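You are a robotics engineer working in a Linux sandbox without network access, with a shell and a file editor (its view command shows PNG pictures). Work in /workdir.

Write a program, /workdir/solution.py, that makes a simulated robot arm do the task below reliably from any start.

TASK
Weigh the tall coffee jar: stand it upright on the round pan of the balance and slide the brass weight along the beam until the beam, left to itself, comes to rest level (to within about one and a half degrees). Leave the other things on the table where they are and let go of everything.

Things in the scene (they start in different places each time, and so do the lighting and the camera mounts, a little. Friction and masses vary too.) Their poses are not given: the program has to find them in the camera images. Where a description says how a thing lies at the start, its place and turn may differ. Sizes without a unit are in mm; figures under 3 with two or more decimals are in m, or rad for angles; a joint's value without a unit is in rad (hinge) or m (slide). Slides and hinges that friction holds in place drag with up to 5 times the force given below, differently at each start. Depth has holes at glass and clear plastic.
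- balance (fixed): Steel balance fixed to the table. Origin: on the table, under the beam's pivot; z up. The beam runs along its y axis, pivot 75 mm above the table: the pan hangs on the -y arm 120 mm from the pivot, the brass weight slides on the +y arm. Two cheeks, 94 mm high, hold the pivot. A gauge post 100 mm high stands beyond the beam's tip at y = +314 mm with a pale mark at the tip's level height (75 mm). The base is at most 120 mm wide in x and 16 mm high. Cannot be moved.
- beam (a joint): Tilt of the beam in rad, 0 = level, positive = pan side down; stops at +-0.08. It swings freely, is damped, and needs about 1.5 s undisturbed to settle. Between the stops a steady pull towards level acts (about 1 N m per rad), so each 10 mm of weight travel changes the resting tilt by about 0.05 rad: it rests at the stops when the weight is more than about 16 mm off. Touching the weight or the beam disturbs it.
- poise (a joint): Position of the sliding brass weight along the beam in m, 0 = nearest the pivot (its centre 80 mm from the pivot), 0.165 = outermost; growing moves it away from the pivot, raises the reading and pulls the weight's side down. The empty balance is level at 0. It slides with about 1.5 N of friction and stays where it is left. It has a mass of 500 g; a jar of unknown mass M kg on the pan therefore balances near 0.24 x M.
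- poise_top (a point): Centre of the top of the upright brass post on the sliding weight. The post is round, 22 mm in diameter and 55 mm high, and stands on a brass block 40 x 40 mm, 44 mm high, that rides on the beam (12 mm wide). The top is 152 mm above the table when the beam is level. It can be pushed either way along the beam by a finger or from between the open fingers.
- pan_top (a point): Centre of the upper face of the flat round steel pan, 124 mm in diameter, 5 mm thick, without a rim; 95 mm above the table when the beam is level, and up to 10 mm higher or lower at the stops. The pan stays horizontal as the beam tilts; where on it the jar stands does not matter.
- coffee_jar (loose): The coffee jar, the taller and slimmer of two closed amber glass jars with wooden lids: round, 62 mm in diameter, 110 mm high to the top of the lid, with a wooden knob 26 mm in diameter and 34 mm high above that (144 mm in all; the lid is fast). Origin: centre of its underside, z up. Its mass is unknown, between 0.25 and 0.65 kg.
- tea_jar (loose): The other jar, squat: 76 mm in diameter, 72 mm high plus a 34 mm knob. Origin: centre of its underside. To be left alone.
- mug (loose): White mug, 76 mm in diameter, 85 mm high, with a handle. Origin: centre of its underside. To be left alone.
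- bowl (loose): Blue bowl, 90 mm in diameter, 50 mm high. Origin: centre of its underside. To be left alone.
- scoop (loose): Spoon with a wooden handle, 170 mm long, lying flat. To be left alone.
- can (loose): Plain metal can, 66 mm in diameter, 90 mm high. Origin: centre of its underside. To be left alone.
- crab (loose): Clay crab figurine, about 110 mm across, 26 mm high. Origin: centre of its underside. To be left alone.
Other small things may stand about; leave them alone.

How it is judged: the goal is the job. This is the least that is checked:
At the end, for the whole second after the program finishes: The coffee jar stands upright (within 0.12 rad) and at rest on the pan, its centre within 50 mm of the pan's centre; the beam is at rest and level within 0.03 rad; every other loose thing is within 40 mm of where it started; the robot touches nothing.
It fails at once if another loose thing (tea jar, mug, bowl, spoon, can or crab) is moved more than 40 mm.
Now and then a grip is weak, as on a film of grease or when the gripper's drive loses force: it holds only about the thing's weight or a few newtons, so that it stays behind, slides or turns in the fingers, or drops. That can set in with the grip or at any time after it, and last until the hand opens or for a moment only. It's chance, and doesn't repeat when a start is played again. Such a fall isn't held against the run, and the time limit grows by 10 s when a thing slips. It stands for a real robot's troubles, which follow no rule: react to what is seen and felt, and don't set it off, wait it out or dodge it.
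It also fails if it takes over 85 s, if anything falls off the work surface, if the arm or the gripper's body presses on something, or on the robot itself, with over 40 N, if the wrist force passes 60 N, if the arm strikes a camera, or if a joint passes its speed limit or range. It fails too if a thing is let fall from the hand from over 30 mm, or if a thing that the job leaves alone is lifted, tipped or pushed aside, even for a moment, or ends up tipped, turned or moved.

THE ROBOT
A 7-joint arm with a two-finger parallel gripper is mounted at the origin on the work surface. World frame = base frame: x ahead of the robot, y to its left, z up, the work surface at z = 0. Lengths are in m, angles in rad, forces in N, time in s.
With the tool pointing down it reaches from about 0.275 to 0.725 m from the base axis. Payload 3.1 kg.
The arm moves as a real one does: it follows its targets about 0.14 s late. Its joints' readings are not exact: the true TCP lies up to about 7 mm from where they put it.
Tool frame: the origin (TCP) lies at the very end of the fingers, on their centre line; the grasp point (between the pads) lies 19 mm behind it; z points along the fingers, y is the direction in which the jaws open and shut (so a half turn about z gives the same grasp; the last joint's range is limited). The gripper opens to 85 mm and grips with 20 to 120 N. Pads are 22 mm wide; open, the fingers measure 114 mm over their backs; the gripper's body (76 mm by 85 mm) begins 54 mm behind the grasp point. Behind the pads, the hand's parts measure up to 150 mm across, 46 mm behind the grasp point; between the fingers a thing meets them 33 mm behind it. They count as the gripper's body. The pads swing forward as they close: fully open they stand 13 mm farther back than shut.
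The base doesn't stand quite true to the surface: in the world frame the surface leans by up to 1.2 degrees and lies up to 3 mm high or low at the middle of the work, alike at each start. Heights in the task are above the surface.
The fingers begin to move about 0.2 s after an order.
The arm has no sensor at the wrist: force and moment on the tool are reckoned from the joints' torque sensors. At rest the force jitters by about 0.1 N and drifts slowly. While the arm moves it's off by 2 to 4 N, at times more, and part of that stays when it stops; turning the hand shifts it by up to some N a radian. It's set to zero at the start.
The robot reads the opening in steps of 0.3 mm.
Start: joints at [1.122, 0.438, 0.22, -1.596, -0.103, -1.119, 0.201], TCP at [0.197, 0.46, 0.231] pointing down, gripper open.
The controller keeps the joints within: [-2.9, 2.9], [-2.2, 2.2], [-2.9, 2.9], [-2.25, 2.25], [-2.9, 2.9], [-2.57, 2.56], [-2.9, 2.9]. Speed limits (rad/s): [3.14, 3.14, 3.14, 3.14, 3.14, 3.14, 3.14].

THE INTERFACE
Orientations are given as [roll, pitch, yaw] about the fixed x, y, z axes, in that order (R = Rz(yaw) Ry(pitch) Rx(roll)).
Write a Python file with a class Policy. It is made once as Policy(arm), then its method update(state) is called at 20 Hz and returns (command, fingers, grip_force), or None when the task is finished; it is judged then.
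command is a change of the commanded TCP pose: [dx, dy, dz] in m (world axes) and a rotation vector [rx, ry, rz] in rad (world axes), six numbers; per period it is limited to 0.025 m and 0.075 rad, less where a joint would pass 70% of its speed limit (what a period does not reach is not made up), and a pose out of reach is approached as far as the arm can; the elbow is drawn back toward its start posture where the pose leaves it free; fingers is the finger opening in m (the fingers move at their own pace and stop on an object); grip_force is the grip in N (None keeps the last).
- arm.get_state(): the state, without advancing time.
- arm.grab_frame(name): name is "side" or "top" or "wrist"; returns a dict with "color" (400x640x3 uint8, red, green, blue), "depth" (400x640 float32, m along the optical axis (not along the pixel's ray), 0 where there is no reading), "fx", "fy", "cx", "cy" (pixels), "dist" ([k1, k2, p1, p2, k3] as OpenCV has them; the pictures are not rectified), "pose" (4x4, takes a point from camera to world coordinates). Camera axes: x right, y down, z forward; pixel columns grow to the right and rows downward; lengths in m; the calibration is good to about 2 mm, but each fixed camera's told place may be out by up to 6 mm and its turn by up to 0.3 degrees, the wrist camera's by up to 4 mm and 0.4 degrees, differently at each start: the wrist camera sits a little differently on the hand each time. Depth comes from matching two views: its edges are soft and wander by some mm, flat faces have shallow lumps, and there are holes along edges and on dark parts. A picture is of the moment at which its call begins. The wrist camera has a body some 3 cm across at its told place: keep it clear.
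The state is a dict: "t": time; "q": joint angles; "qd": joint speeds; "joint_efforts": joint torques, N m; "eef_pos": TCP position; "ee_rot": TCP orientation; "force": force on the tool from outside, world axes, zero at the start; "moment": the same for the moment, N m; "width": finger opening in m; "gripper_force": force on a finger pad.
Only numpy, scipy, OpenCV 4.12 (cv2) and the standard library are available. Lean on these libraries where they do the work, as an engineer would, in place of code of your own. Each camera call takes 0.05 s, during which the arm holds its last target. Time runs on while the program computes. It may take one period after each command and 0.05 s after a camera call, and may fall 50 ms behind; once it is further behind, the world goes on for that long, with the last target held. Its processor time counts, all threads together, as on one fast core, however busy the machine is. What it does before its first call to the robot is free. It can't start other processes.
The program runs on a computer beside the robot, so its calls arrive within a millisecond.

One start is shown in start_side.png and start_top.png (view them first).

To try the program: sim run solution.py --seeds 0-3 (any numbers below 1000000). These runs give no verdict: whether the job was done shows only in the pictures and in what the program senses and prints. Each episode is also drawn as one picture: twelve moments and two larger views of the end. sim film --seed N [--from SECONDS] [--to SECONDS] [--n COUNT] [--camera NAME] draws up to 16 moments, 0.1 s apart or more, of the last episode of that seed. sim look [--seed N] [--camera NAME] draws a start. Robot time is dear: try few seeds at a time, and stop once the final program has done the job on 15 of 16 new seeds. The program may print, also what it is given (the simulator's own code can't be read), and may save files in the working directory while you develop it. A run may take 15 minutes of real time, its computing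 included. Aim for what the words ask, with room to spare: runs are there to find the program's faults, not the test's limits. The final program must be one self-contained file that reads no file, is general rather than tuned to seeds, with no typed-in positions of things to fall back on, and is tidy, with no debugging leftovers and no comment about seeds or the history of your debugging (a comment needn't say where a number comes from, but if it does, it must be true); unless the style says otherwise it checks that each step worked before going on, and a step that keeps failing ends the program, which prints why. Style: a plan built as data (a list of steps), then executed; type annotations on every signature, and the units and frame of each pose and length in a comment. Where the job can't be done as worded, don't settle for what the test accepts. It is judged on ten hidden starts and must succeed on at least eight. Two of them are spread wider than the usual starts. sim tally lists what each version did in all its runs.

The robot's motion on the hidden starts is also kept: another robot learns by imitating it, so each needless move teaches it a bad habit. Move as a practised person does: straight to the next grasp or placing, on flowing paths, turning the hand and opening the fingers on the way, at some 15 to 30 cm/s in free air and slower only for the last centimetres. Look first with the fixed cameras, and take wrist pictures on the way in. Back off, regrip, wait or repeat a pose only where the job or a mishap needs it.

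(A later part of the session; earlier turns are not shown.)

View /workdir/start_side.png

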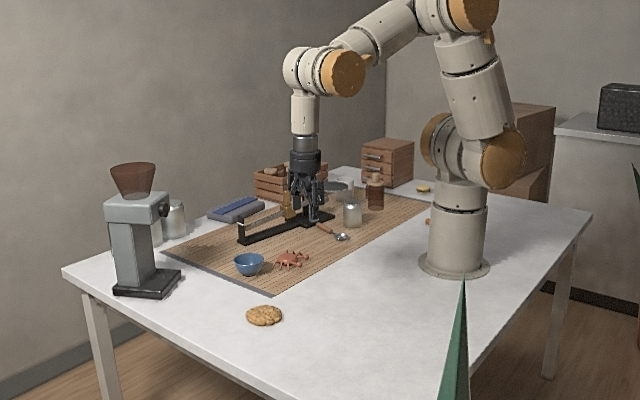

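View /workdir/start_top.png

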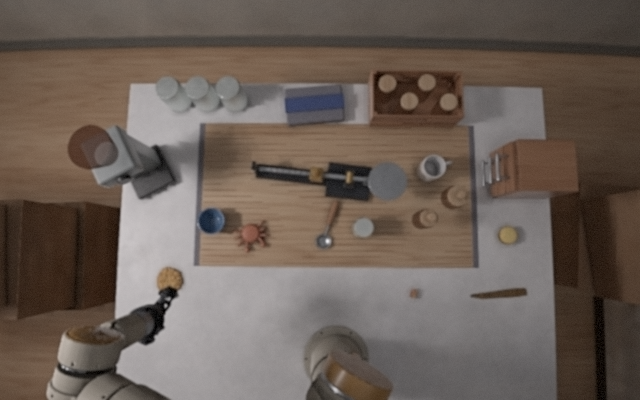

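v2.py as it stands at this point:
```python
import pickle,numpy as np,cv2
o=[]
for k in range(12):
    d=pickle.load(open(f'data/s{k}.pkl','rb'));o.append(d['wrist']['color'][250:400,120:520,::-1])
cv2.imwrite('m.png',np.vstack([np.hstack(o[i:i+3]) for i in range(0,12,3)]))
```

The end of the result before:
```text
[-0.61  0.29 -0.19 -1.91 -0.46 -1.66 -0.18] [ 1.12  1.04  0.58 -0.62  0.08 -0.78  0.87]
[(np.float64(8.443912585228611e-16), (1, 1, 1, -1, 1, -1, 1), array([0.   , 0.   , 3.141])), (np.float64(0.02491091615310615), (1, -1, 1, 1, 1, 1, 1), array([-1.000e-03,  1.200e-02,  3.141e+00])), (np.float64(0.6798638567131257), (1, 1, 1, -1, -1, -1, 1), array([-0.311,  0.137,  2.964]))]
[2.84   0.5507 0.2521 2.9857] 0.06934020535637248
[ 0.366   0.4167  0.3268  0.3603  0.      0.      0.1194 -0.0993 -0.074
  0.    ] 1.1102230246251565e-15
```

```bash
cd /workdir; cat > solution.py <<'E'
"""Weigh the coffee jar: stand it on the pan, then slide the brass weight until the beam is level.

The job is the list PLAN at the end of this file; Policy executes it step by step.

Lengths are in m, angles in rad, forces in N and times in s. The frames are
  world    the robot's base frame;
  tool     origin at the fingertips (TCP), z along the fingers, y between the jaws;
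  balance  origin on the table under the pivot, y along the weight's arm, z up from the table.
A "height" is measured from the table, which leans a little in the world frame.
"""
from __future__ import annotations

from collections import Counter
from dataclasses import dataclass, replace
from typing import Any, Callable, Generator, Iterator

import cv2
import numpy as np
from scipy import ndimage
from scipy.optimize import least_squares
from scipy.spatial.transform import Rotation

Array = np.ndarray
Record = dict[str, Any]                 # a robot state or a camera frame
Motion = Generator[Array, None, Any]    # yields one TCP command per period

# The jar (m; heights from its underside).
JAR_RADIUS, JAR_HEIGHT, LID_THICKNESS = 0.031, 0.110, 0.012
KNOB_RADIUS, KNOB_HEIGHT = 0.013, 0.034

# The balance (m, balance frame, beam level).
PIVOT_HEIGHT, BEAM_TOP, BLOCK_TOP, POST_TOP = 0.075, 0.081, 0.097, 0.152
PAN_ARM, PAN_TOP, PAN_RADIUS = 0.120, 0.095, 0.062
POST_RADIUS = 0.011
POISE_INNER, POISE_OUTER = 0.080, 0.245     # ends of the weight's travel, from the pivot
TILT_STOP = 0.08                            # rad, positive with the pan down
TILT_PER_TRAVEL = 4.9                       # rad per m of the weight's travel
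TRAVEL_PER_NEWTON = 0.24 / 9.81             # m of travel per N on the pan
JAR_WEIGHTS = (2.45, 6.4)                   # N, least and most

# The robot.
PERIOD = 0.05                               # s
START_TCP = np.array([0.197, 0.46, 0.231])  # m, world: the first commanded position
PAD_SETBACK = 0.019                         # m, from the TCP back to the grasp point
JOINT_AXES = np.array([[0, 0, 1], [0, 1, 0], [0, 0, 1], [0, -1, 0], [0, 0, 1], [0, -1, 0], [0, 0, 1]], float)
JOINT_OFFSETS = np.array([                  # m, from the joint before, in its frame; fitted to readings
    [0, 0, 0.366], [0, 0, 0], [0, 0.1194, 0.4167], [0, 0, 0], [0, -0.0993, 0.3268], [0, -0.074, 0], [0, 0, 0.3603]])
JOINT_RANGE = np.array([2.9, 2.2, 2.9, 2.25, 2.9, 2.56, 2.9])   # rad, either way
HAND_BOXES = np.array([                     # m, tool frame: centre, then half size
    [0, 0, -0.025, 0.018, 0.045, 0.025],    # fingers
    [0, 0, -0.100, 0.040, 0.070, 0.050],    # gripper body
    [0.079, 0, -0.143, 0.02, 0.02, 0.02],   # camera
    [0, 0, -0.220, 0.050, 0.050, 0.070],    # last link
    [0, 0, -0.360, 0.130, 0.130, 0.070]])   # wrist

# How the job is done.
FAST, CAREFUL, TOUCH = 0.26, 0.10, 0.03     # m/s
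ACCELERATION = 0.7                          # m/s^2
TURN_LENGTH = 0.25                          # m of path that one rad of turning counts as
OPEN_FOR_JAR, OPEN_FOR_POST, OPEN_WIDE = 0.054, 0.046, 0.085    # m
GRIP_UPRIGHT, GRIP_LYING, GRIP_WEAK = 45.0, 100.0, 20.0         # N
GRASP_ABOVE_LID = 0.025                     # m, of the grasp point along the jar's axis
CARRY_CLEARANCE = 0.025                     # m, under the carried jar
FORCE_LIMIT = 28.0                          # N, beyond which any move is stopped
LEVEL_ENOUGH = 0.014                        # rad
LEANS = (0.0, 0.1, 0.2, 0.3)                # rad, outward leans of the hand, to reach farther

# The height map (m, world x and y).
CELL, MAP_CORNER, MAP_SHAPE = 0.0025, np.array([-0.1, -0.8]), (400, 640)


class StepFailed(Exception):
    """A step found that it has not done its work."""


# ---------------------------------------------------------------- geometry

def unit(vector: Array) -> Array:
    return vector / max(float(np.linalg.norm(vector)), 1e-9)


def distance(a: Array, b: Array) -> float:
    return float(np.linalg.norm(a - b))


def turn_onto(source: Array, target: Array) -> Rotation:
    """The least rotation that takes one direction to another."""
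    return Rotation.align_vectors([target], [source])[0]


def distance_to_segment(points: Array, a: Array, b: Array) -> Array:
    """Distance (m) of each point from the segment a-b (m, all in one frame)."""
    share = np.clip((points - a) @ (b - a) / max(float((b - a) @ (b - a)), 1e-9), 0, 1)
    return np.linalg.norm(points - a - share[:, None] * (b - a), axis=1)


@dataclass(frozen=True)
class Pose:
    pos: Array      # m, world
    rot: Rotation   # from the pose's own axes to the world's

    def to_local(self, points: Array) -> Array:
        """Points (m, world) in this pose's frame."""
        return (points - self.pos) @ self.rot.as_matrix()

    def to_world(self, points: Array | list[float]) -> Array:
        """Points (m, this pose's frame) in the world frame."""
        return self.rot.apply(points) + self.pos

    def moved(self, shift: Array) -> Pose:
        """The same pose, shifted (m, world)."""
        return Pose(self.pos + shift, self.rot)


def hand_at(grasp_point: Array, rot: Rotation) -> Pose:
    """The TCP pose that has the middle of the pads at grasp_point (m, world)."""
    return Pose(grasp_point + rot.apply([0, 0, PAD_SETBACK]), rot)


def hand_down(yaw: float, lean: float) -> Rotation:
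    """Tool pointing down, its camera side toward yaw and its fingers leaning that way (rad, world)."""
    return Rotation.from_euler("ZXY", [yaw, np.pi, lean])


@dataclass(frozen=True)
class Table:
    plane: Array    # z = plane . (x, y, 1); m, world

    @property
    def up(self) -> Array:
        return unit(np.array([-self.plane[0], -self.plane[1], 1.0]))

    def height(self, points: Array) -> Array:
        """Height (m) of points (m, world)."""
        return points[..., 2] - points[..., :2] @ self.plane[:2] - self.plane[2]

    def at(self, place: Array, height: float) -> Array:
        """The point (m, world) at a height (m) over a place (m, world; only x and y count)."""
        return np.array([place[0], place[1], place[:2] @ self.plane[:2] + self.plane[2] + height])


@dataclass(frozen=True)
class Jar:
    lid: Array      # m, world: centre of the lid's upper face
    axis: Array     # unit vector, world: from the underside to the knob

    @property
    def bottom(self) -> Array:
        return self.lid - JAR_HEIGHT * self.axis

    @property
    def grasp_point(self) -> Array:
        return self.lid + GRASP_ABOVE_LID * self.axis

    @property
    def upright(self) -> bool:
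        return bool(self.axis[2] > np.cos(0.2))

    def gap(self, points: Array) -> Array:
        """Signed distance (m) of points (m, world) from the lid and knob; the glass gives no depth."""
        along = (points - self.lid) @ self.axis
        across = np.linalg.norm(points - self.lid - along[:, None] * self.axis, axis=1)
        gaps = []
        for radius, low, high in ((JAR_RADIUS, -LID_THICKNESS, 0.0), (KNOB_RADIUS, -LID_THICKNESS, KNOB_HEIGHT)):
            side, end = across - radius, np.maximum(low - along, along - high)
            gaps.append(np.hypot(side.clip(0), end.clip(0)) + np.maximum(side, end).clip(None, 0))
        return np.minimum(*gaps)


@dataclass(frozen=True)
class Balance:
    frame: Pose     # the balance frame in the world
    tilt: float     # rad, positive with the pan down
    poise: float    # m, from the pivot along the beam to the weight's centre


# ---------------------------------------------------------------- perception

def point_cloud(frame: Record, stride: int) -> Array:
    """The depth picture as points (m, world), from every stride-th row and column."""
    depth = frame["depth"][::stride, ::stride]
    rows, cols = np.nonzero(depth > 0)
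    matrix = np.array([[frame["fx"], 0, frame["cx"]], [0, frame["fy"], frame["cy"]], [0, 0, 1]])
    pixels = (np.c_[cols, rows] * stride).astype(np.float32)[:, None]
    rays = cv2.undistortPoints(pixels, matrix, np.asarray(frame["dist"]))[:, 0]
    z = depth[rows, cols][:, None]
    return np.c_[rays * z, z] @ frame["pose"][:3, :3].T + frame["pose"][:3, 3]


def thinned(points: Array, count: int) -> Array:
    return points[::max(1, len(points) // count)]


def fit_table(points: Array, bands: tuple[float, ...]) -> Table:
    """The table's plane in points (m, world), refitted to those within each of the bands (m) in turn."""
    points = thinned(points[(abs(points[:, 2]) < 0.035) & (points[:, 0] > 0.2) & (abs(points[:, 1]) < 0.5)], 4000)
    if len(points) < 100:
        raise StepFailed("the table is not in view")
    basis = np.c_[points[:, :2], np.ones(len(points))]
    error = points[:, 2] - np.median(points[:, 2])
    for band in bands:
        near = abs(error) < band
        plane = np.linalg.lstsq(basis[near], points[near, 2], rcond=None)[0]
        error = points[:, 2] - basis @ plane
    return Table(plane)


def camera_seat_error(points: Array) -> Array:
    """How far (m, tool frame) the wrist camera misplaces the wide open pads, given as points (m, tool frame)."""
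    pads = points[(abs(points - [0, 0, -0.0225]) < [0.025, 0.065, 0.0225]).all(axis=1)]
    seen = []
    for pad in (pads[pads[:, 1] < 0], pads[pads[:, 1] > 0]):
        middle = pad[abs(pad[:, 2] + 0.03) < 0.01]
        if len(middle) < 50:
            return np.zeros(3)
        edge = np.percentile(middle[:, 0], 85)
        inner_face = np.median(middle[middle[:, 0] < edge - 0.006, 1])
        seen.append([edge, inner_face, np.percentile(pad[:, 2], 98)])
    return np.clip(np.mean(seen, axis=0) - [0.010, 0.0, -0.012], -0.005, 0.005)


def cells(places: Array) -> tuple[Array, Array]:
    """Height-map indices of places (m, world x and y)."""
    index = np.round((places[..., :2] - MAP_CORNER) / CELL).astype(int)
    return index[..., 0].clip(0, MAP_SHAPE[0] - 1), index[..., 1].clip(0, MAP_SHAPE[1] - 1)


def height_map(points: Array, table: Table) -> Array:
    """Greatest height (m) of the points (m, world) in each cell; -1 where nothing was seen."""
    heights = np.full(MAP_SHAPE, -1.0, np.float32)
    np.maximum.at(heights, cells(points), table.height(points).astype(np.float32))
    return np.where(heights > -1, heights, cv2.dilate(heights, np.ones((3, 3))))


def ring_share(mask: Array, inner: float, outer: float) -> Array:
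    """For each cell, the share of the ring (radii in m) around it in which the mask is set."""
    reach = int(outer / CELL) + 1
    radius = np.hypot(*np.mgrid[-reach:reach + 1, -reach:reach + 1]) * CELL
    ring = ((radius >= inner) & (radius <= outer)).astype(np.float32)
    return cv2.filter2D(mask.astype(np.float32), -1, ring / ring.sum())


def best_place(score: Array, least: float, what: str) -> Array:
    """Where (m, world x and y) a score map peaks."""
    if score.max() < least:
        raise StepFailed(f"{what} is not to be seen")
    return np.array(np.unravel_index(score.argmax(), score.shape)) * CELL + MAP_CORNER


def find_balance(points: Array, heights: Array, table: Table) -> Balance:
    """The balance in a view from above (points: m, world): a raised disc, and a beam that runs from it."""
    disc = ring_share(abs(heights - PAN_TOP) < 0.018, 0, 0.056) - ring_share(heights > 0.06, 0.072, 0.082)
    pan = best_place(disc, 0.5, "the pan")
    height = table.height(points)
    raised, height = points[(height > 0.035) & (height < 0.18), :2], height[(height > 0.035) & (height < 0.18)]
    on_pan = (np.linalg.norm(raised - pan, axis=1) < PAN_RADIUS + 0.008) & (height > 0.078)
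    pan_height = float(np.median(height[on_pan]))
    pan = raised[on_pan & (abs(height - pan_height) < 0.005)].mean(axis=0)

    headings = np.radians(np.arange(0, 360, 0.5))
    rays = pan + np.arange(0.07, 0.44, 0.005)[:, None, None] * np.c_[np.cos(headings), np.sin(headings)]
    beam_share = ((heights[cells(rays)] > 0.035) & (heights[cells(rays)] < 0.18)).mean(axis=0)
    if beam_share.max() < 0.6:
        raise StepFailed("the beam is not to be seen")
    heading = headings[beam_share.argmax()]
    for _ in range(3):
        along = (raised - pan) @ [np.cos(heading), np.sin(heading)]
        across = (raised - pan) @ [-np.sin(heading), np.cos(heading)]
        beam = (along > 0.07) & (along < 0.445) & (abs(across) < 0.024)
        heading += along[beam] @ across[beam] / (along[beam] @ along[beam])

    travel = beam & (along - PAN_ARM > POISE_INNER - 0.03) & (along - PAN_ARM < POISE_OUTER + 0.025)
    post = travel & (height > height[travel].max() - 0.02)
    origin = table.at(pan + PAN_ARM * np.array([np.cos(heading), np.sin(heading)]), 0.0)
    frame = Pose(origin, turn_onto(np.array([0, 0, 1.0]), table.up) * Rotation.from_euler("z", heading - np.pi / 2))
    return Balance(frame, (PAN_TOP - pan_height) / PAN_ARM, float(along[post].mean()) - PAN_ARM)


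def find_standing_jar(heights: Array, table: Table) -> Jar:
    """The coffee jar in a height map (m): a knob on a lid of the right height and size."""
    score = (ring_share(abs(heights - 0.14) < 0.016, 0, 0.008)
             + ring_share(abs(heights - JAR_HEIGHT) < 0.008, 0.018, 0.027)
             - ring_share(heights > 0.095, 0.04, 0.05))
    return Jar(table.at(best_place(score, 1.2, "the coffee jar"), JAR_HEIGHT), table.up)


def fit_jar(points: Array, guess: Jar) -> Jar | None:
    """Fit lid and knob to the points (m, world) around a guess; None if they are not there."""
    points = thinned(points[np.linalg.norm(points - guess.lid - 0.005 * guess.axis, axis=1) < 0.05], 300)
    if len(points) < 40:
        return None
    sideways = np.linalg.svd(guess.axis[None])[2][1:]

    def jar_of(change: Array) -> Jar:
        return Jar(guess.lid + change[:3], unit(guess.axis + change[3:] @ sideways / JAR_RADIUS))

    def misfit(change: Array) -> Array:
        return np.r_[jar_of(change).gap(points), 0.5 * change[3:]]

    starts = [np.r_[shift * guess.axis, 0, 0] for shift in np.arange(-0.028, 0.013, 0.004)]
    change = min(starts, key=lambda start: abs(misfit(start)).clip(0, 0.005).sum())
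    for scale in (0.004, 0.001):
        change = least_squares(misfit, change, loss="cauchy", f_scale=scale, max_nfev=12, xtol=1e-2).x
    jar = jar_of(change)
    gap = jar.gap(points)
    fits = abs(gap) < 0.003
    on_knob = (points[fits] - jar.lid) @ jar.axis > 0.012
    if fits.sum() < 0.6 * (gap < 0.012).sum() or min(on_knob.sum(), (~on_knob).sum()) < 8:
        return None
    return jar


def find_strayed_jar(points: Array, table: Table, scenery: Array) -> Jar | None:
    """The jar, standing or lying, among the points (m, world) that rise above the scenery (height map, m)."""
    height = table.height(points)
    new = points[(height > scenery[cells(points)].clip(0) + 0.015) & (height < 0.26)]
    occupied = np.zeros(MAP_SHAPE, np.uint8)
    occupied[cells(new)] = 1
    blob = ndimage.label(cv2.dilate(occupied, np.ones((3, 3))))[0][cells(new)]
    for label, size in Counter(blob.tolist()).most_common(4):
        if size < 30:
            break
        part = thinned(new[blob == label], 300)
        top = part[part[:, 2] > np.percentile(part[:, 2], 97) - 0.006].mean(axis=0)
        guesses = [Jar(top - KNOB_HEIGHT * table.up, table.up)]
        for heading in np.radians(np.arange(0, 360, 15)):
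            axis = np.array([np.cos(heading), np.sin(heading), 0.0])
            guesses.append(Jar(top - (JAR_RADIUS - 0.003) * table.up + LID_THICKNESS / 2 * axis, axis))
        jar = fit_jar(points[height > 0.018], min(guesses, key=lambda g: abs(g.gap(part)).clip(0, 0.008).sum()))
        if jar is not None and abs(np.median(jar.gap(part))) < 0.003:
            return jar
    return None


def read_balance(points: Array, table: Table, camera: Array, known: Pose) -> Balance:
    """Tilt and weight position from wrist-camera points (m, world; camera: its place), near the known frame."""
    frame = Pose(table.at(known.pos, 0.0), turn_onto(known.rot.apply([0, 0, 1]), table.up) * known.rot)
    local = frame.to_local(points)
    points = points[(abs(local - [0, 0.13, 0.085]) < [0.05, 0.16, 0.045]).all(axis=1)]
    local = frame.to_local(points)
    bare = (local[:, 1] > 0.025) & (abs(local[:, 2] - BEAM_TOP) < 0.006 + 0.09 * local[:, 1])
    if bare.sum() < 100:
        raise StepFailed("the beam is not in the wrist camera's view")

    slopes = np.linspace(-0.1, 0.1, 21)
    above = local[:, 2, None] - BEAM_TOP - local[:, 1, None] * slopes
    on_top = (abs(above) < 0.004) & (bare & (abs(local[:, 0]) < 0.025))[:, None]
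    beam = on_top[:, on_top.sum(axis=0).argmax()]
    for band in (0.012, 0.008, 0.008, 0.0035):
        if beam.sum() < 60:
            raise StepFailed("too little of the beam is seen")
        drift, offset = np.polyfit(local[beam, 1], local[beam, 0], 1)
        beam &= abs(local[:, 0] - offset - drift * local[:, 1]) < band
    for _ in range(3):
        tilt, top = np.polyfit(local[beam, 1], local[beam, 2], 1)
        beam &= abs(local[:, 2] - top - tilt * local[:, 1]) < 0.002
    frame = Pose(frame.to_world([offset, 0, 0]), frame.rot * Rotation.from_euler("z", -drift))

    # The weight's block stands out beside the beam; the fingers never hide its side toward the camera.
    x, y, z = frame.to_local(points).T
    beside = x * np.sign(frame.to_local(camera)[0])
    above = z - top - tilt * y
    block = (abs(beside - 0.018) < 0.006) & (abs(above - 0.01) < 0.01) & (abs(y - 0.163) < 0.112)
    if block.sum() < 15:
        raise StepFailed("the brass weight is not to be seen")
    block &= abs(y - np.median(y[block])) < 0.028
    along = y[block] + tilt * (z[block] - PIVOT_HEIGHT)
    return Balance(frame, float(tilt), float(np.percentile(along, [10, 90]).mean()))


# ---------------------------------------------------------------- motion

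@dataclass(frozen=True)
class Waypoint:
    pose: Pose              # of the TCP, world
    speed: float = FAST     # m/s, on the way to it
    blend: float = 0.0      # m, from how far its corner is rounded


def path_point(pose: Pose, reference: Rotation) -> Array:
    """A pose as six path coordinates (m, world): its position, and its scaled turn from the reference."""
    return np.r_[pose.pos, TURN_LENGTH * (pose.rot * reference.inv()).as_rotvec()]


def trajectory(start: Pose, velocity: Array, waypoints: list[Waypoint]) -> Array:
    """Path coordinates, one row per period, from start at a velocity (m/s) round the waypoints to rest."""
    corners = [path_point(start, start.rot)] + [path_point(w.pose, start.rot) for w in waypoints]
    speeds, blends = [w.speed for w in waypoints], [w.blend for w in waypoints]
    speed_now = float(np.linalg.norm(velocity))
    if speed_now > 0.01:    # run on a little, and curve from there into the new path
        run_on = min(speed_now ** 2 / (2 * ACCELERATION), 0.5 * distance(corners[0], corners[1]))
        corners.insert(1, corners[0] + unit(velocity) * run_on)
        speeds, blends = [speed_now] + speeds, [run_on] + blends

    knots, limits = [corners[0]], [speeds[0]]
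    share = np.linspace(0, 1, 12)[:, None]
    for corner, after, blend, speed, next_speed in zip(corners[1:], corners[2:], blends, speeds, speeds[1:]):
        enter = corner + unit(knots[-1] - corner) * min(blend, distance(corner, knots[-1]))
        leave = corner + unit(after - corner) * min(blend, 0.7 * distance(corner, after))
        knots += list((1 - share) ** 2 * enter + 2 * share * (1 - share) * corner + share ** 2 * leave)
        limits += list(np.linspace(speed, next_speed, len(share)))
    knots, limits = np.array(knots + [corners[-1]]), np.array(limits + [speeds[-1]])

    knot_length = np.r_[0, np.cumsum(np.linalg.norm(np.diff(knots, axis=0), axis=1) + 1e-9)]
    length, step = np.linspace(0, knot_length[-1], int(knot_length[-1] / 0.002) + 5, retstep=True)
    path = np.stack([np.interp(length, knot_length, column) for column in knots.T], axis=1)
    bend = np.r_[0, np.linalg.norm(np.diff(path, 2, axis=0), axis=1), 0] / step ** 2
    limit = np.minimum(np.interp(length, knot_length, limits) ** 2,
                       1.5 * ACCELERATION / (ndimage.uniform_filter1d(bend, 3) + 1e-6))
    limit[0], limit[-1] = speed_now ** 2, 0.0
    gain = 2 * ACCELERATION * length
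    speed = np.sqrt(np.minimum(np.minimum.accumulate(limit - gain) + gain,
                               np.minimum.accumulate((limit + gain)[::-1])[::-1] - gain).clip(0))
    time = np.r_[0, np.cumsum(2 * step / (speed[1:] + speed[:-1] + 1e-9))]
    ticks = np.arange(PERIOD, time[-1] + PERIOD, PERIOD)
    return np.stack([np.interp(ticks, time, column) for column in path.T], axis=1)


def forward_kinematics(joints: Array) -> tuple[Array, Array, Array]:
    """TCP position (m, world), tool axes and Jacobian at the joint angles (rad)."""
    pos, rot, origins, axes = np.zeros(3), np.eye(3), [], []
    for angle, axis, offset in zip(joints, JOINT_AXES, JOINT_OFFSETS):
        pos = pos + rot @ offset
        origins.append(pos)
        axes.append(rot @ axis)
        rot = rot @ cv2.Rodrigues(angle * axis)[0]
    return pos, rot * [-1, -1, 1], np.c_[np.cross(axes, pos - origins), axes].T


def can_follow(joints: Array, posture: Array, poses: list[Pose]) -> bool:
    """Whether the arm, from these joints and drawn toward a posture (rad), passes the TCP poses with ease."""
    stride = 0.025  # m of path per trial step
    for pose in poses:
        goal = pose.rot.as_matrix()
        for _ in range(80):
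            pos, rot, jacobian = forward_kinematics(joints)
            error = np.r_[pose.pos - pos, TURN_LENGTH * cv2.Rodrigues(goal @ rot.T)[0][:, 0]]
            if np.linalg.norm(error) < 0.004:
                break
            jacobian[3:] *= TURN_LENGTH
            inverse = jacobian.T @ np.linalg.inv(jacobian @ jacobian.T + 1e-5 * np.eye(6))
            change = inverse @ (error * min(1.0, stride / np.linalg.norm(error)))
            joints = joints + change + 0.05 * (np.eye(7) - inverse @ jacobian) @ (posture - joints)
            stretched = joints[3] > -0.4
            if stretched or abs(change).max() > 0.2 or (abs(joints) > JOINT_RANGE - 0.08).any():
                return False
        else:
            return False
    return True


def hand_clearance(pose: Pose, obstacles: Array) -> float:
    """Least distance (m) from the hand at a TCP pose to the obstacle points (m, world)."""
    outside = abs(pose.to_local(obstacles)[:, None] - HAND_BOXES[:, :3]) - HAND_BOXES[:, 3:]
    return float(np.linalg.norm(outside.clip(0), axis=2).min(initial=1.0))


class Robot:
    """The arm, hand and cameras: keeps the commanded pose and turns waypoints into commands."""

    def __init__(self, arm: Any, state: Record) -> None:
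        self.arm, self.state = arm, state
        self.posture = np.array(state["q"])     # rad
        self.target = self.pose                 # commanded TCP pose, world
        if distance(self.target.pos, START_TCP) < 0.01:
            self.target = Pose(START_TCP, hand_down(state["ee_rot"][2], 0.0))
        self.home = self.target
        self.velocity = np.zeros(6)             # m/s, path coordinates
        self.opening, self.grip = OPEN_WIDE, GRIP_UPRIGHT   # m, N
        self.seat_error = np.zeros(3)           # m, tool frame
        self.lifts: list[float] = []            # N, the upward force on the tool at each period of motion

    @property
    def pose(self) -> Pose:
        """The TCP pose (world) as the joints read it."""
        return Pose(np.array(self.state["eef_pos"]), Rotation.from_euler("xyz", self.state["ee_rot"]))

    @property
    def holds_knob(self) -> bool:
        return self.opening == 0 and abs(self.state["width"] - 2 * KNOB_RADIUS) < 0.008

    def wrist_view(self) -> tuple[Array, Table, Array]:
        """What the wrist camera sees but for the hand (m, world), the table there, and the camera's place."""
        self.state = self.arm.get_state()
        frame, hand = self.arm.grab_frame("wrist"), self.pose
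        points = point_cloud(frame, 2) - hand.rot.apply(self.seat_error)
        x, y, z = hand.to_local(points).T
        fingers = (abs(x) < 0.025) & (abs(y) > self.state["width"] / 2 - 0.003) & (abs(y) < 0.08) & (z < 0.003)
        body = (abs(x) < 0.05) & (abs(y) < 0.09) & (z < -0.048)
        points = points[~(fingers | body)]
        return points, fit_table(points, (0.01, 0.004, 0.002, 0.0015, 0.001, 0.001)), frame["pose"][:3, 3]

    def move(self, waypoints: list[Waypoint], until: Callable[[], bool] = lambda: False) -> Motion:
        """Follow the waypoints; returns True, still under way, as soon as `until` holds."""
        reference = self.target.rot
        force_limit = max(FORCE_LIMIT, np.linalg.norm(self.state["force"]) + 5)
        for point in trajectory(self.target, self.velocity, waypoints):
            if until():
                return True
            if np.linalg.norm(self.state["force"]) > force_limit:
                yield from self.stop()
                raise StepFailed("the hand met something")
            self.lifts.append(self.state["force"][2])
            yield self.command(Pose(point[:3], Rotation.from_rotvec(point[3:] / TURN_LENGTH) * reference))
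        self.velocity = np.zeros(6)
        return False

    def command(self, pose: Pose) -> Array:
        """The command (m and rad, world) that makes this TCP pose the target."""
        change = np.r_[pose.pos - self.target.pos, (pose.rot * self.target.rot.inv()).as_rotvec()]
        self.target, self.velocity = pose, np.r_[change[:3], TURN_LENGTH * change[3:]] / PERIOD
        return change

    def stop(self) -> Motion:
        """Take the target back to where the hand is, so that it presses no farther."""
        back = self.pose.pos - self.target.pos
        count = int(np.linalg.norm(back) / 0.02) + 1
        for _ in range(count):
            yield self.command(self.target.moved(back / count))
        self.velocity = np.zeros(6)

    def wait(self, longest: float, until: Callable[[], bool] = lambda: False) -> Motion:
        """Hold the target for at most so long (s); returns whether `until` came to hold."""
        for _ in range(round(longest / PERIOD)):
            if until():
                return True
            yield self.command(self.target)
        return until()

    def arrive(self, within: float) -> Motion:
        """Wait until the hand is within a distance (m) of its target; make up for it if it stays short."""
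        goal = self.target
        for _ in range(2):
            yield from self.wait(0.5, lambda: distance(self.pose.pos, goal.pos) < within)
            if distance(self.pose.pos, goal.pos) < 0.005:
                return
            self.target = self.pose
            yield from self.move([Waypoint(goal, CAREFUL)])
        raise StepFailed("the arm does not reach its target")

    def release(self, opening: float) -> Motion:
        """Open the fingers (m) and wait until they are clear of the knob."""
        self.opening = opening
        if not (yield from self.wait(1.0, lambda: self.state["width"] > 2 * KNOB_RADIUS + 0.006)):
            raise StepFailed("the fingers do not open")


# ---------------------------------------------------------------- the steps

class Weighing:
    """What is known of the scene, and the steps that act on it."""

    table: Table
    balance: Balance
    jar: Jar
    obstacles: Array        # m, world: points on everything that stands on the table, but the jar
    scenery: Array          # height map (m) of the same, widened by the cameras' disagreement
    work_rot: Rotation      # tool orientation at the balance, the jaws along the beam
    place_rot: Rotation     # tool orientation in which the held jar stands upright
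    lid_in_hand: Array      # m, tool frame

    def __init__(self, robot: Robot) -> None:
        self.robot = robot
        self.empty_lifts: list[float] = []      # N, upward force read with an empty hand
        self.loaded_lifts: list[float] = []     # N, the same with the jar in the hand
        self.poise_goal: float | None = None    # m from the pivot

    # Places and conditions.

    def pan_centre(self, tilt: float) -> Array:
        """Centre of the pan's upper face (m, world) at a tilt (rad)."""
        return self.table.at(self.balance.frame.to_world([0, -PAN_ARM, PAN_TOP]), PAN_TOP - PAN_ARM * tilt)

    def stand_point(self, tilt: float) -> Array:
        """Where the jar is stood (m, world): the pan's centre, or a little nearer if that is a long reach."""
        centre = self.pan_centre(tilt)
        outward = np.r_[centre[:2], 0]
        return centre - unit(outward) * np.clip(np.linalg.norm(outward) - 0.70, 0, 0.012)

    def at_post(self, along: float, tip_height: float) -> Pose:
        """TCP pose with the fingers astride the beam's line, at y = along and z = tip_height (m, balance)."""
        return hand_at(self.balance.frame.to_world([0, along, tip_height + PAD_SETBACK]), self.work_rot)

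    @staticmethod
    def swing_height(poise: float) -> float:
        """Fingertip height (m) that clears the block, and the palm the post, at any tilt (poise: m from pivot)."""
        return BLOCK_TOP + TILT_STOP * poise + 0.008

    def jar_on_pan(self) -> bool:
        offset = self.jar.bottom - self.pan_centre(0.0)
        return (self.jar.upright and not self.robot.holds_knob
                and np.hypot(*offset[:2]) < 0.035 and abs(offset[2]) < 0.02)

    def jar_taken(self) -> bool:
        return self.robot.holds_knob or self.jar_on_pan()

    def can_follow(self, poses: list[Pose]) -> bool:
        return can_follow(np.array(self.robot.state["q"]), self.robot.posture, poses)

    def round_the_base(self, goal: Pose) -> list[Waypoint]:
        """A waypoint that bends the way to a TCP pose outward, if it would pass close to the robot's base."""
        start = self.robot.target
        middle = (start.pos + goal.pos) / 2
        radius = min(0.42, np.hypot(*start.pos[:2]), np.hypot(*goal.pos[:2]))
        if distance_to_segment(np.zeros((1, 2)), start.pos[:2], goal.pos[:2])[0] > radius - 0.03:
            return []
        rot = Rotation.from_rotvec((goal.rot * start.rot.inv()).as_rotvec() / 2) * start.rot
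        return [Waypoint(Pose(np.r_[unit(middle[:2]) * (radius + 0.03), middle[2]], rot), FAST, 0.2)]

    def hover_over(self, pick: Pose) -> Pose:
        """The TCP pose from which the hand comes down to a grasp."""
        return Pose(self.table.at(pick.pos, max(0.21, self.table.height(pick.pos) + 0.07)), pick.rot)

    def carry_poses(self, pick: Pose, place_rot: Rotation) -> tuple[Pose, Pose]:
        """TCP poses over the grasp and over the pan, between which the jar passes above everything."""
        stand = self.stand_point(0.0)
        half_width = JAR_RADIUS + 0.015 if self.jar.upright else JAR_HEIGHT + 0.04
        below = self.obstacles[distance_to_segment(self.obstacles[:, :2], pick.pos[:2], stand[:2]) < half_width]
        highest = np.clip(self.table.height(below).max(initial=0.0), PAN_TOP + PAN_ARM * TILT_STOP, 0.16)
        height = highest + CARRY_CLEARANCE + JAR_HEIGHT + GRASP_ABOVE_LID
        return (hand_at(self.table.at(pick.to_world([0, 0, -PAD_SETBACK]), height), pick.rot),
                hand_at(self.table.at(stand, height), place_rot))

    def grasps(self) -> Iterator[tuple[Rotation, list[Rotation]]]:
        """Tool orientations for taking the knob, each with those for standing the jar up; the handiest first."""
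        if self.jar.upright:
            yaw, _, work_lean = self.work_rot.as_euler("ZXY")[0], 0, np.arccos(-self.work_rot.apply([0, 0, 1])[2])
            camera_side = self.work_rot.apply([1, 0, 0])
            yaw = np.arctan2(camera_side[1], camera_side[0])
            for turn in (0.0, -0.4, 0.4, -0.8, 0.8, -1.2, 1.2, 1.6):
                for lean in sorted(LEANS, key=lambda value: abs(value - work_lean)):
                    yield hand_down(yaw + turn, lean), [hand_down(yaw, lean)]
            return
        yaw = np.arctan2(self.jar.axis[1], self.jar.axis[0])
        level = turn_onto(np.array([np.cos(yaw), np.sin(yaw), 0.0]), self.jar.axis)
        raising = turn_onto(self.jar.axis, self.table.up)
        swings = Rotation.from_euler("z", sorted(np.arange(-5, 6) * 0.5, key=abs))
        for lean in (0.75, 0.5, 0.25, 0.0):
            for rot in (level * hand_down(yaw, -lean), level * hand_down(yaw + np.pi, lean)):
                yield rot, list(swings * (raising * rot))

    def choose_grasp(self) -> Pose:
        """The first grasp (TCP pose) that has room and from which the arm can bring the jar to the pan."""
        near = self.obstacles[np.linalg.norm(self.obstacles[:, :2] - self.jar.lid[:2], axis=1) < 0.45]
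        for room in (0.015, 0.004):
            for rot, place_rots in self.grasps():
                pick = hand_at(self.jar.grasp_point, rot)
                hover = self.hover_over(pick)
                way_in = [w.pose for w in self.round_the_base(hover)] + [hover, pick]
                if hand_clearance(pick, near) < room or not self.can_follow(way_in):
                    continue
                for place_rot in place_rots:
                    lifted, over_pan = self.carry_poses(pick, place_rot)
                    standing = over_pan.moved(-0.045 * self.table.up)
                    if self.can_follow(way_in + [lifted, over_pan, standing]):
                        self.place_rot = place_rot
                        return pick
        raise StepFailed("the jar cannot be grasped where it is")

    def lower(self, goal: Pose, lead_in: list[Waypoint], slow_for: float) -> Motion:
        """Lower the jar to a TCP pose, gently for the last stretch (m), and stop once it is borne firmly."""
        robot = self.robot
        borne = np.mean(self.empty_lifts) + 5.0
        last = [Waypoint(goal, TOUCH)]
        if robot.target.pos[2] > goal.pos[2] + slow_for:
            last.insert(0, Waypoint(goal.moved(slow_for * self.table.up), CAREFUL))
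        if (yield from robot.move(lead_in + last, lambda: robot.state["force"][2] > borne or not robot.holds_knob)):
            yield from robot.stop()

    def read_beam(self) -> None:
        self.balance = read_balance(*self.robot.wrist_view(), self.balance.frame)

    # Steps.

    def survey(self) -> Motion:
        """Find the balance and the jar from above, and check how the wrist camera sits."""
        robot = self.robot
        robot.seat_error = camera_seat_error(robot.pose.to_local(point_cloud(robot.arm.grab_frame("wrist"), 1)))
        points = point_cloud(robot.arm.grab_frame("top"), 1)
        self.table = fit_table(points, (0.012, 0.006, 0.004, 0.003))
        points = points[(self.table.height(points) > -0.02) & (points[:, 0] > 0.15)]
        heights = height_map(points, self.table)
        self.balance = find_balance(points, heights, self.table)
        self.jar = find_standing_jar(heights, self.table)

        points = points[np.linalg.norm(points[:, :2] - self.jar.lid[:2], axis=1) > JAR_RADIUS + 0.012]
        points = points[(self.table.height(points) > 0.01) & ((self.table.height(points) < 0.2) | (points[:, 0] > 0.4))]
        self.obstacles = points
        self.scenery = cv2.dilate(height_map(points, self.table), np.ones((9, 9)))

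        across = self.balance.frame.rot.apply([1, 0, 0])
        across *= np.sign(across[:2] @ self.balance.frame.pos[:2])
        for lean in LEANS:
            self.work_rot = hand_down(np.arctan2(across[1], across[0]), lean)
            over_pan = hand_at(self.table.at(self.stand_point(0.0), 0.27), self.work_rot)
            if self.can_follow([over_pan, self.at_post(POISE_INNER, 0.24), self.at_post(POISE_OUTER, 0.2)]):
                break
        yield from ()

    def reach_jar(self) -> Motion:
        """Bring the open fingers round the knob, correcting the aim with a wrist picture on the way."""
        robot = self.robot
        pick = self.choose_grasp()
        hover = self.hover_over(pick)
        robot.opening = OPEN_FOR_JAR
        way = self.round_the_base(hover) + [Waypoint(hover)]
        if distance(robot.target.pos[:2], hover.pos[:2]) > 0.03 or not self.jar.upright:
            yield from robot.move(way, lambda: self.jar.upright and distance(robot.target.pos, hover.pos) < 0.07)

        points, table, _ = robot.wrist_view()
        rise = table.at(self.jar.lid, 0.0) - self.table.at(self.jar.lid, 0.0)
        jar = fit_jar(points, replace(self.jar, lid=self.jar.lid + rise))
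        if jar is None or jar.upright != self.jar.upright:
            raise StepFailed("the jar is not where it was seen")
        self.obstacles = self.obstacles + rise
        self.table = table
        rot = pick.rot if jar.upright else turn_onto(self.jar.axis, jar.axis) * pick.rot
        self.jar = replace(jar, axis=table.up) if jar.upright else jar

        pick = hand_at(self.jar.grasp_point, rot)
        way = [Waypoint(pick.moved(0.04 * table.up), FAST, 0.005), Waypoint(pick, 1.5 * CAREFUL)]
        if robot.target.pos[2] > pick.pos[2] + 0.075:
            way.insert(0, Waypoint(pick.moved(0.075 * table.up), FAST, 0.035))
        yield from robot.move(way if robot.target.pos[2] > pick.pos[2] + 0.04 else way[-1:])
        self.empty_lifts = self.empty_lifts or robot.lifts[-40:]
        yield from robot.arrive(0.008)

    def grip_jar(self) -> Motion:
        robot = self.robot
        robot.opening, robot.grip = 0.0, GRIP_UPRIGHT if self.jar.upright else GRIP_LYING
        firm = yield from robot.wait(1.0, lambda: robot.state["gripper_force"] > 0.8 * robot.grip)
        if not (firm and robot.holds_knob):
            yield from robot.release(OPEN_FOR_JAR)
            raise StepFailed("the fingers have no firm hold of the knob")
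        self.lid_in_hand = robot.pose.to_local(self.jar.lid)

    def carry_jar(self) -> Motion:
        """Lift the jar and carry it to the pan, feeling its weight and the grip on the way."""
        robot = self.robot
        pick = robot.target
        lifted, over_pan = self.carry_poses(pick, self.place_rot)
        first = len(robot.lifts)

        def weak_at_lift_off() -> bool:
            return robot.state["gripper_force"] < GRIP_WEAK and distance(robot.target.pos, pick.pos) < 0.08

        def nearly_there() -> bool:
            return distance(path_point(robot.target, over_pan.rot), path_point(over_pan, over_pan.rot)) < 0.04

        way = [Waypoint(lifted, FAST, 0.05), Waypoint(over_pan, FAST if self.jar.upright else 0.18)]
        yield from robot.move(way, lambda: not robot.holds_knob or weak_at_lift_off() or nearly_there())
        if not robot.holds_knob:
            raise StepFailed("the jar slipped out of the fingers")
        if not nearly_there():
            yield from robot.stop()
            yield from self.lower(pick, [], KNOB_HEIGHT - 0.006)
            yield from robot.wait(0.15)
            yield from robot.release(OPEN_FOR_JAR)
            raise StepFailed("the grip went weak, so the jar was put back")
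        self.loaded_lifts = robot.lifts[first + 9:]

    def set_jar_down(self) -> Motion:
        """See how the jar hangs, lower it with the pan to the beam's stop, and let go."""
        robot = self.robot
        points, self.table, _ = robot.wrist_view()
        hand = robot.pose
        expected = Jar(hand.to_world(self.lid_in_hand), (hand.rot * self.place_rot.inv()).apply(self.table.up))
        jar = fit_jar(points, expected) or expected
        rot = self.place_rot
        if jar.axis @ expected.axis < np.cos(0.08):
            rot = turn_onto(jar.axis, self.table.up) * hand.rot

        self.jar = Jar(self.stand_point(TILT_STOP) + (JAR_HEIGHT - 0.001) * self.table.up, self.table.up)
        goal = Pose(self.jar.lid - rot.apply(hand.to_local(jar.lid)), rot)
        over = goal.moved(max(robot.target.pos[2] - goal.pos[2], 0.03) * self.table.up)
        yield from self.lower(goal, [Waypoint(over, FAST, 0.025)], 2 * PAN_ARM * TILT_STOP)
        if not robot.holds_knob:
            raise StepFailed("the jar slipped out of the fingers")
        if robot.target.pos[2] > goal.pos[2] + 0.028:
            raise StepFailed("the jar came to bear too high above the pan")
        yield from robot.release(OPEN_FOR_POST)

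    def reach_post(self) -> Motion:
        """Rise from the jar, see that it stands, and bring the open fingers round the weight's post."""
        robot = self.robot
        up = self.table.up
        robot.opening = OPEN_FOR_POST
        height = max(self.table.height(self.jar.lid) + KNOB_HEIGHT + 0.022, 0.24)
        risen = robot.target.moved(max(height - self.table.height(robot.target.pos), 0.0) * up)
        over = self.at_post(self.balance.poise, height)
        first = len(robot.lifts)
        yield from robot.move([Waypoint(risen, FAST, 0.025), Waypoint(over)],
                              lambda: distance(path_point(robot.target, over.rot), path_point(over, over.rot)) < 0.08)
        self.empty_lifts += robot.lifts[first:]

        points, table, camera = robot.wrist_view()
        self.jar = fit_jar(points, self.jar) or replace(self.jar, axis=-up)
        if not self.jar_on_pan():
            raise StepFailed("the jar does not stand on the pan")
        self.balance = read_balance(points, table, camera, self.balance.frame)
        poise = self.balance.poise
        along = poise - (POST_TOP - PIVOT_HEIGHT) * self.balance.tilt
        yield from robot.move([Waypoint(self.at_post(along, height), FAST, 0.055),
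                               Waypoint(self.at_post(along, POST_TOP + 0.025)),
                               Waypoint(self.at_post(along, self.swing_height(poise)), 1.5 * CAREFUL)])
        self.read_beam()
        if abs(self.balance.frame.to_local(robot.pose.pos)[1] - self.balance.poise) > OPEN_FOR_POST / 2:
            raise StepFailed("the post is not between the fingers")

    def next_poise(self) -> float:
        """Where the weight should go (m from the pivot): by the tilt, or at a stop by the jar's felt weight."""
        tilt, poise = self.balance.tilt, self.balance.poise
        goal = poise + tilt / TILT_PER_TRAVEL
        if abs(tilt) > TILT_STOP - 0.006:
            goal += np.sign(tilt) * 0.010
            if self.poise_goal is None:
                weight = np.mean(self.empty_lifts) - np.mean(self.loaded_lifts or [0.0])
                felt = POISE_INNER + TRAVEL_PER_NEWTON * np.clip(weight, *JAR_WEIGHTS)
                goal = max(goal, felt) if tilt > 0 else min(goal, felt)
        return float(np.clip(goal, POISE_INNER, POISE_OUTER - 0.002))

    def slide_weight(self) -> Motion:
        """Push the post with the inside of one finger, then centre the hand so that the beam swings free."""
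        robot = self.robot
        tilt, poise = self.balance.tilt, self.balance.poise
        goal = self.poise_goal = self.next_poise()
        way = np.sign(goal - poise)
        play = robot.state["width"] / 2 - POST_RADIUS
        tip_height = min(self.swing_height(goal), POST_TOP + tilt * min(poise, goal) - 0.022)
        # The finger's friction keeps the weight at its height; a leaning post touches with its top or at the fingertip.
        end_tilt = np.clip(tilt * poise / goal, -TILT_STOP, TILT_STOP)
        touch_height = POST_TOP if way * tilt > 0 else tip_height - end_tilt * goal
        end = goal - end_tilt * (touch_height - PIVOT_HEIGHT) + way * play
        touch = self.at_post(poise + way * play / 2, min(tip_height, self.swing_height(poise)))
        yield from robot.move([Waypoint(touch, CAREFUL, 0.005), Waypoint(self.at_post(end, tip_height), CAREFUL)])
        yield from robot.wait(0.15)
        yield from robot.move([Waypoint(self.at_post(goal, self.swing_height(goal)), CAREFUL)])

    def check_level(self) -> Motion:
        """Watch the free beam until its resting tilt is plain."""
        tilts: list[float] = []
        yield from self.robot.wait(0.2)
        for _ in range(14):
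            yield from self.robot.wait(0.15)
            self.read_beam()
            tilts.append(self.balance.tilt)
            if len(tilts) >= 3 and np.ptp(tilts[-3:]) < 0.005:
                break
        if abs(self.balance.tilt) > LEVEL_ENOUGH:
            raise StepFailed(f"the beam rests at {self.balance.tilt:+.3f} rad")

    def withdraw(self) -> Motion:
        """Lift the hand clear of the post and see that the beam is still level."""
        yield from self.robot.move([Waypoint(self.at_post(self.balance.poise, POST_TOP + 0.045))])
        yield from self.robot.wait(0.2)
        self.read_beam()
        if abs(self.balance.tilt) > LEVEL_ENOUGH + 0.006:
            raise StepFailed(f"the beam has moved to {self.balance.tilt:+.3f} rad")

    # Remedies.

    def sight_jar(self, camera: str) -> Motion:
        """Look for the jar until it is at rest; returns whether it was found."""
        robot = self.robot
        last: Jar | None = None
        misses = 0
        for _ in range(25):
            if camera == "wrist":
                points, table, _ = robot.wrist_view()
            else:
                points = point_cloud(robot.arm.grab_frame(camera), 1)
                table = fit_table(points, (0.012, 0.006, 0.004, 0.003))
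            jar = find_strayed_jar(points, table, self.scenery)
            misses += jar is None
            if misses == 3:
                break
            if jar is not None and last is not None and distance(jar.lid, last.lid) < 0.003:
                self.jar, self.table = jar, table
                return True
            last = jar
            yield from robot.wait(0.15)
        return False

    def recover_jar(self) -> Motion:
        """Find the jar again: from where the hand is, then from higher up, then with the arm out of the way."""
        robot = self.robot
        if robot.holds_knob:
            return
        robot.opening = OPEN_FOR_JAR
        yield from robot.stop()
        if (yield from self.sight_jar("wrist")):
            return
        place = robot.target.pos
        risen = Pose(self.table.at(place, max(self.table.height(place) + 0.03, 0.24)), robot.target.rot)
        lookout = Pose(self.table.at(unit(place[:2]) * np.clip(np.hypot(*place[:2]) - 0.03, 0.36, 0.58), 0.33),
                       self.work_rot)
        robot.opening = OPEN_WIDE
        yield from robot.move([Waypoint(risen, FAST, 0.02), Waypoint(lookout)])
        if (yield from self.sight_jar("wrist")):
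            return
        aside = robot.home.moved(np.array([0, 0, 0.05]))
        yield from robot.move(self.round_the_base(aside) + [Waypoint(aside)])
        if not (yield from self.sight_jar("top")):
            raise StepFailed("the jar is nowhere to be seen")


# ---------------------------------------------------------------- the plan

Action = Callable[[Weighing], Motion]


@dataclass(frozen=True)
class Step:
    name: str
    action: Action
    resume_at: str                                      # the step to go on from if this one fails
    remedy: Action | None = None                        # done before going on from there
    needless: Callable[[Weighing], bool] | None = None  # the step is skipped while this holds
    tries: int = 4


PLAN = [
    Step("survey", Weighing.survey, "survey"),
    Step("reach the jar", Weighing.reach_jar, "reach the jar", Weighing.recover_jar, Weighing.jar_taken),
    Step("grip the jar", Weighing.grip_jar, "reach the jar", None, Weighing.jar_taken),
    Step("carry the jar", Weighing.carry_jar, "reach the jar", Weighing.recover_jar, Weighing.jar_on_pan),
    Step("set the jar down", Weighing.set_jar_down, "reach the jar", Weighing.recover_jar, Weighing.jar_on_pan),
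    Step("reach the post", Weighing.reach_post, "reach the jar", Weighing.recover_jar),
    Step("slide the weight", Weighing.slide_weight, "reach the post"),
    Step("check the level", Weighing.check_level, "slide the weight", tries=9),
    Step("withdraw", Weighing.withdraw, "reach the post"),
]


def execute(plan: list[Step], job: Weighing) -> Motion:
    """Run the steps in order, going back after a failure, until all are done or one keeps failing."""
    names = [step.name for step in plan]
    failures: Counter[str] = Counter()
    index, remedy = 0, None
    while index < len(plan):
        step = plan[index]
        try:
            if remedy is not None:
                yield from remedy(job)
            if step.needless is None or not step.needless(job):
                yield from step.action(job)
            index, remedy = index + 1, None
        except StepFailed as reason:
            failures[step.name] += 1
            if failures[step.name] >= step.tries:
                print(f"Giving up at '{step.name}': {reason}.")
                return
            print(f"{step.name}: {reason}; going on from '{step.resume_at}'.")
            index, remedy = names.index(step.resume_at), step.remedy
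    mass = (job.balance.poise + job.balance.tilt / TILT_PER_TRAVEL - POISE_INNER) / TRAVEL_PER_NEWTON / 9.81
    print(f"The beam rests at {job.balance.tilt:+.3f} rad; the jar weighs about {mass:.2f} kg.")


class Policy:
    def __init__(self, arm: Any) -> None:
        cv2.setNumThreads(1)
        self.robot = Robot(arm, arm.get_state())
        self.commands = execute(PLAN, Weighing(self.robot))

    def update(self, state: Record) -> tuple[Array, float, float] | None:
        """The TCP change (m and rad, world), finger opening (m) and grip (N) for this period; None at the end."""
        self.robot.state = state
        command = next(self.commands, None)
        return None if command is None else (command, self.robot.opening, self.robot.grip)
E
python3 - <<'E'
import re
s=open('/workdir/solution.py').read()
s=s.replace('''yaw, _, work_lean = self.work_rot.as_euler("ZXY")[0], 0, np.arccos(-self.work_rot.apply([0, 0, 1])[2])
            camera_side = self.work_rot.apply([1, 0, 0])
            yaw = np.arctan2(camera_side[1], camera_side[0])
''','''camera_side = self.work_rot.apply([1, 0, 0])
            yaw, work_lean = np.arctan2(camera_side[1], camera_side[0]), np.arcsin(camera_side[2])
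''')
open('/workdir/solution.py','w').write(s)
E
cat > t1.py <<'E'
from solution import *
import pickle,time
np.set_printoptions(precision=4,suppress=True,legacy='1.25',linewidth=200)
class Arm:
    def __init__(s,d):s.d=d
    def get_state(s):return s.d['st']
    def grab_frame(s,n):return s.d[n]
for k in range(12):
    d=pickle.load(open(f'data/s{k}.pkl','rb'));r=Robot(Arm(d),d['st']);j=Weighing(r)
    t=time.time();list(j.survey());t1=time.time();p=j.choose_grasp()
    print(k,r.seat_error,j.balance.frame.pos,round(j.balance.poise,3),j.jar.lid,j.work_rot.as_euler('xyz')[1:],p.rot.as_euler('xyz')[1:],len(j.round_the_base(p)),round(t1-t,2),round(time.time()-t1,2))
print(forward_kinematics(d['st']['q'])[:2],r.pose.pos,r.pose.rot.as_matrix())
log,fr,S=pickle.load(open('ex/e0.pkl','rb'))
for f in fr:
    if f['fx']>350 or f['tag']=='':continue
    a=Arm({'st':f['st'],'wrist':f});r=Robot(a,f['st']);t=time.time();P,T,c=r.wrist_view();t1=time.time()
    if f['tag'] in('tojar','close'):x=fit_jar(P,Jar(T.at(S['jar']+.008,.11),T.up))
    elif f['tag']in('hover','open','topost'):x=fit_jar(P,Jar(T.at(S['pan'],.235 if f['tag']=='hover' else .195),T.up))
    else:
        x=read_balance(P,T,c,Pose(np.r_[S['pan']+.12*S['u'],0],Rotation.from_euler('z',S['yaw'])));x=np.array([x.tilt,x.poise,*x.frame.pos])
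    print(f['tag'],x,round(t1-t,3),round(time.time()-t1,3))
E
OMP_NUM_THREADS=1 python3 t1.py
```

```text
0 [-0.0019  0.0023 -0.0017] [ 0.5627 -0.0322  0.0008] 0.118 [ 0.62   -0.355   0.1115] [ 0.    -0.298] [-0.1   -0.298] 1 0.31 0.06
1 [ 0.0006  0.0011 -0.0008] [ 0.6424 -0.0284  0.0095] 0.121 [ 0.485  -0.1575  0.1223] [ 0.     -0.0495] [ 0.     -0.0495] 1 0.26 0.03
2 [0.0012 0.0008 0.0019] [ 0.6042 -0.0213 -0.0032] 0.106 [ 0.52   -0.2925  0.1091] [ 0.     -0.2626] [ 0.     -0.2626] 1 0.24 0.04
3 [-0.0014 -0.0018 -0.0002] [0.5697 0.0489 0.0008] 0.107 [ 0.455  -0.13    0.1121] [ 0.     -0.0106] [ 0.     -0.0106] 1 0.25 0.04
4 [-0.0029  0.0013  0.0005] [0.4706 0.0435 0.0038] 0.122 [ 0.595  -0.2775  0.1144] [ 0.     -0.2643] [ 0.     -0.2643] 0 0.23 0.03
5 [0.0025 0.0019 0.0029] [ 0.5641  0.1065 -0.0006] 0.102 [ 0.57   -0.24    0.1111] [ 0.    -0.183] [ 0.    -0.183] 0 0.2 0.03
6 [ 0.0002 -0.0004 -0.0011] [ 0.6552 -0.0541  0.0004] 0.113 [ 0.405  -0.1175  0.1118] [-0.1    -0.1938] [-0.1    -0.1938] 1 0.22 0.03
7 [ 0.0004  0.0021 -0.002 ] [ 0.4859 -0.0644  0.007 ] 0.124 [ 0.56   -0.26    0.1183] [ 0.    -0.134] [ 0.    -0.134] 1 0.21 0.04
8 [-0.001  -0.0008  0.0002] [0.5505 0.0475 0.0088] 0.096 [ 0.635  -0.215   0.1193] [0.     0.0346] [0.     0.0346] 0 0.25 0.04
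9 [0.0003 0.0025 0.    ] [ 0.6825 -0.0452  0.0054] 0.119 [ 0.56   -0.42    0.1185] [0.     0.0271] [0.     0.0271] 1 0.23 0.04
10 [-0.0035  0.0017  0.0021] [ 0.5479  0.0127 -0.0005] 0.115 [ 0.46   -0.245   0.1127] [0.     0.0699] [0.     0.0699] 1 0.22 0.03
11 [-0.002  -0.0016  0.    ] [0.6012 0.0068 0.0091] 0.09 [ 0.5575 -0.3925  0.1203] [ 0.     -0.2428] [ 0.     -0.2428] 1 0.23 0.05
(array([0.1951, 0.4571, 0.2294]), array([[ 0.3932,  0.9194, -0.003 ],
       [ 0.9194, -0.3932, -0.0056],
       [-0.0063, -0.0005, -1.    ]])) [0.1951 0.4571 0.2294] [[ 0.3929  0.9196 -0.003 ]
 [ 0.9196 -0.3929 -0.0056]
 [-0.0063 -0.0005 -1.    ]]
tojar Jar(lid=array([ 0.6131, -0.3526,  0.1206]), axis=array([ 0.0198, -0.0038,  0.9998])) 0.016 0.022
tojar Jar(lid=array([ 0.614 , -0.351 ,  0.1213]), axis=array([ 0.015 , -0.0061,  0.9999])) 0.018 0.021
tojar Jar(lid=array([ 0.615 , -0.3516,  0.1219]), axis=array([ 0.0205, -0.0123,  0.9997])) 0.017 0.02
close Jar(lid=array([ 0.6153, -0.3498,  0.1102]), axis=array([ 0.029 , -0.0143,  0.9995])) 0.017 0.02
hover Jar(lid=array([ 0.5247, -0.1471,  0.2361]), axis=array([ 0.0248, -0.0111,  0.9996])) 0.016 0.013
open Jar(lid=array([ 0.5255, -0.1468,  0.1955]), axis=array([ 0.0279, -0.0086,  0.9996])) 0.015 0.012
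topost Jar(lid=array([ 0.5244, -0.1487,  0.1946]), axis=array([0.0281, 0.0127, 0.9995])) 0.015 0.012
atpost [ 0.0815  0.1092  0.5527 -0.0291  0.0006] 0.017 0.007
push0.075 [ 0.0582  0.1426  0.5525 -0.029   0.0005] 0.017 0.007
rest0.075 [ 0.0815  0.1433  0.5524 -0.029   0.0005] 0.015 0.007
rest0.075 [ 0.0806  0.1433  0.5524 -0.029   0.0004] 0.016 0.007
rest0.075 [ 0.0792  0.1437  0.5524 -0.029   0.0005] 0.015 0.007
rest0.075 [ 0.0813  0.1433  0.5525 -0.029   0.0005] 0.015 0.006
push0.1 [ 0.0543  0.168   0.5523 -0.029   0.0004] 0.015 0.007
rest0.1 [ 0.0789  0.1682  0.5523 -0.029   0.0004] 0.015 0.007
rest0.1 [ 0.0791  0.1679  0.5524 -0.029   0.0004] 0.016 0.007
rest0.1 [ 0.0788  0.1682  0.5522 -0.029   0.0004] 0.015 0.007
rest0.1 [ 0.0794  0.168   0.5522 -0.029   0.0004] 0.015 0.007
push0.125 [ 0.056   0.1919  0.5522 -0.029   0.0003] 0.014 0.006
rest0.125 [-0.0204  0.1917  0.5523 -0.029   0.0003] 0.014 0.006
rest0.125 [-0.0345  0.192   0.5523 -0.029   0.0003] 0.014 0.006
rest0.125 [-0.0305  0.1915  0.5521 -0.0289  0.0003] 0.015 0.006
rest0.125 [-0.0295  0.192   0.5521 -0.0289  0.0003] 0.014 0.006
push0.15 [-0.0399  0.2103  0.5519 -0.0289  0.0003] 0.015 0.006
rest0.15 [-0.0808  0.2107  0.552  -0.0289  0.0003] 0.015 0.005
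rest0.15 [-0.0816  0.2106  0.5519 -0.0289  0.0003] 0.017 0.006
rest0.15 [-0.0813  0.211   0.5518 -0.0288  0.0002] 0.016 0.005
rest0.15 [-0.0811  0.211   0.5519 -0.0289  0.0003] 0.014 0.005
```

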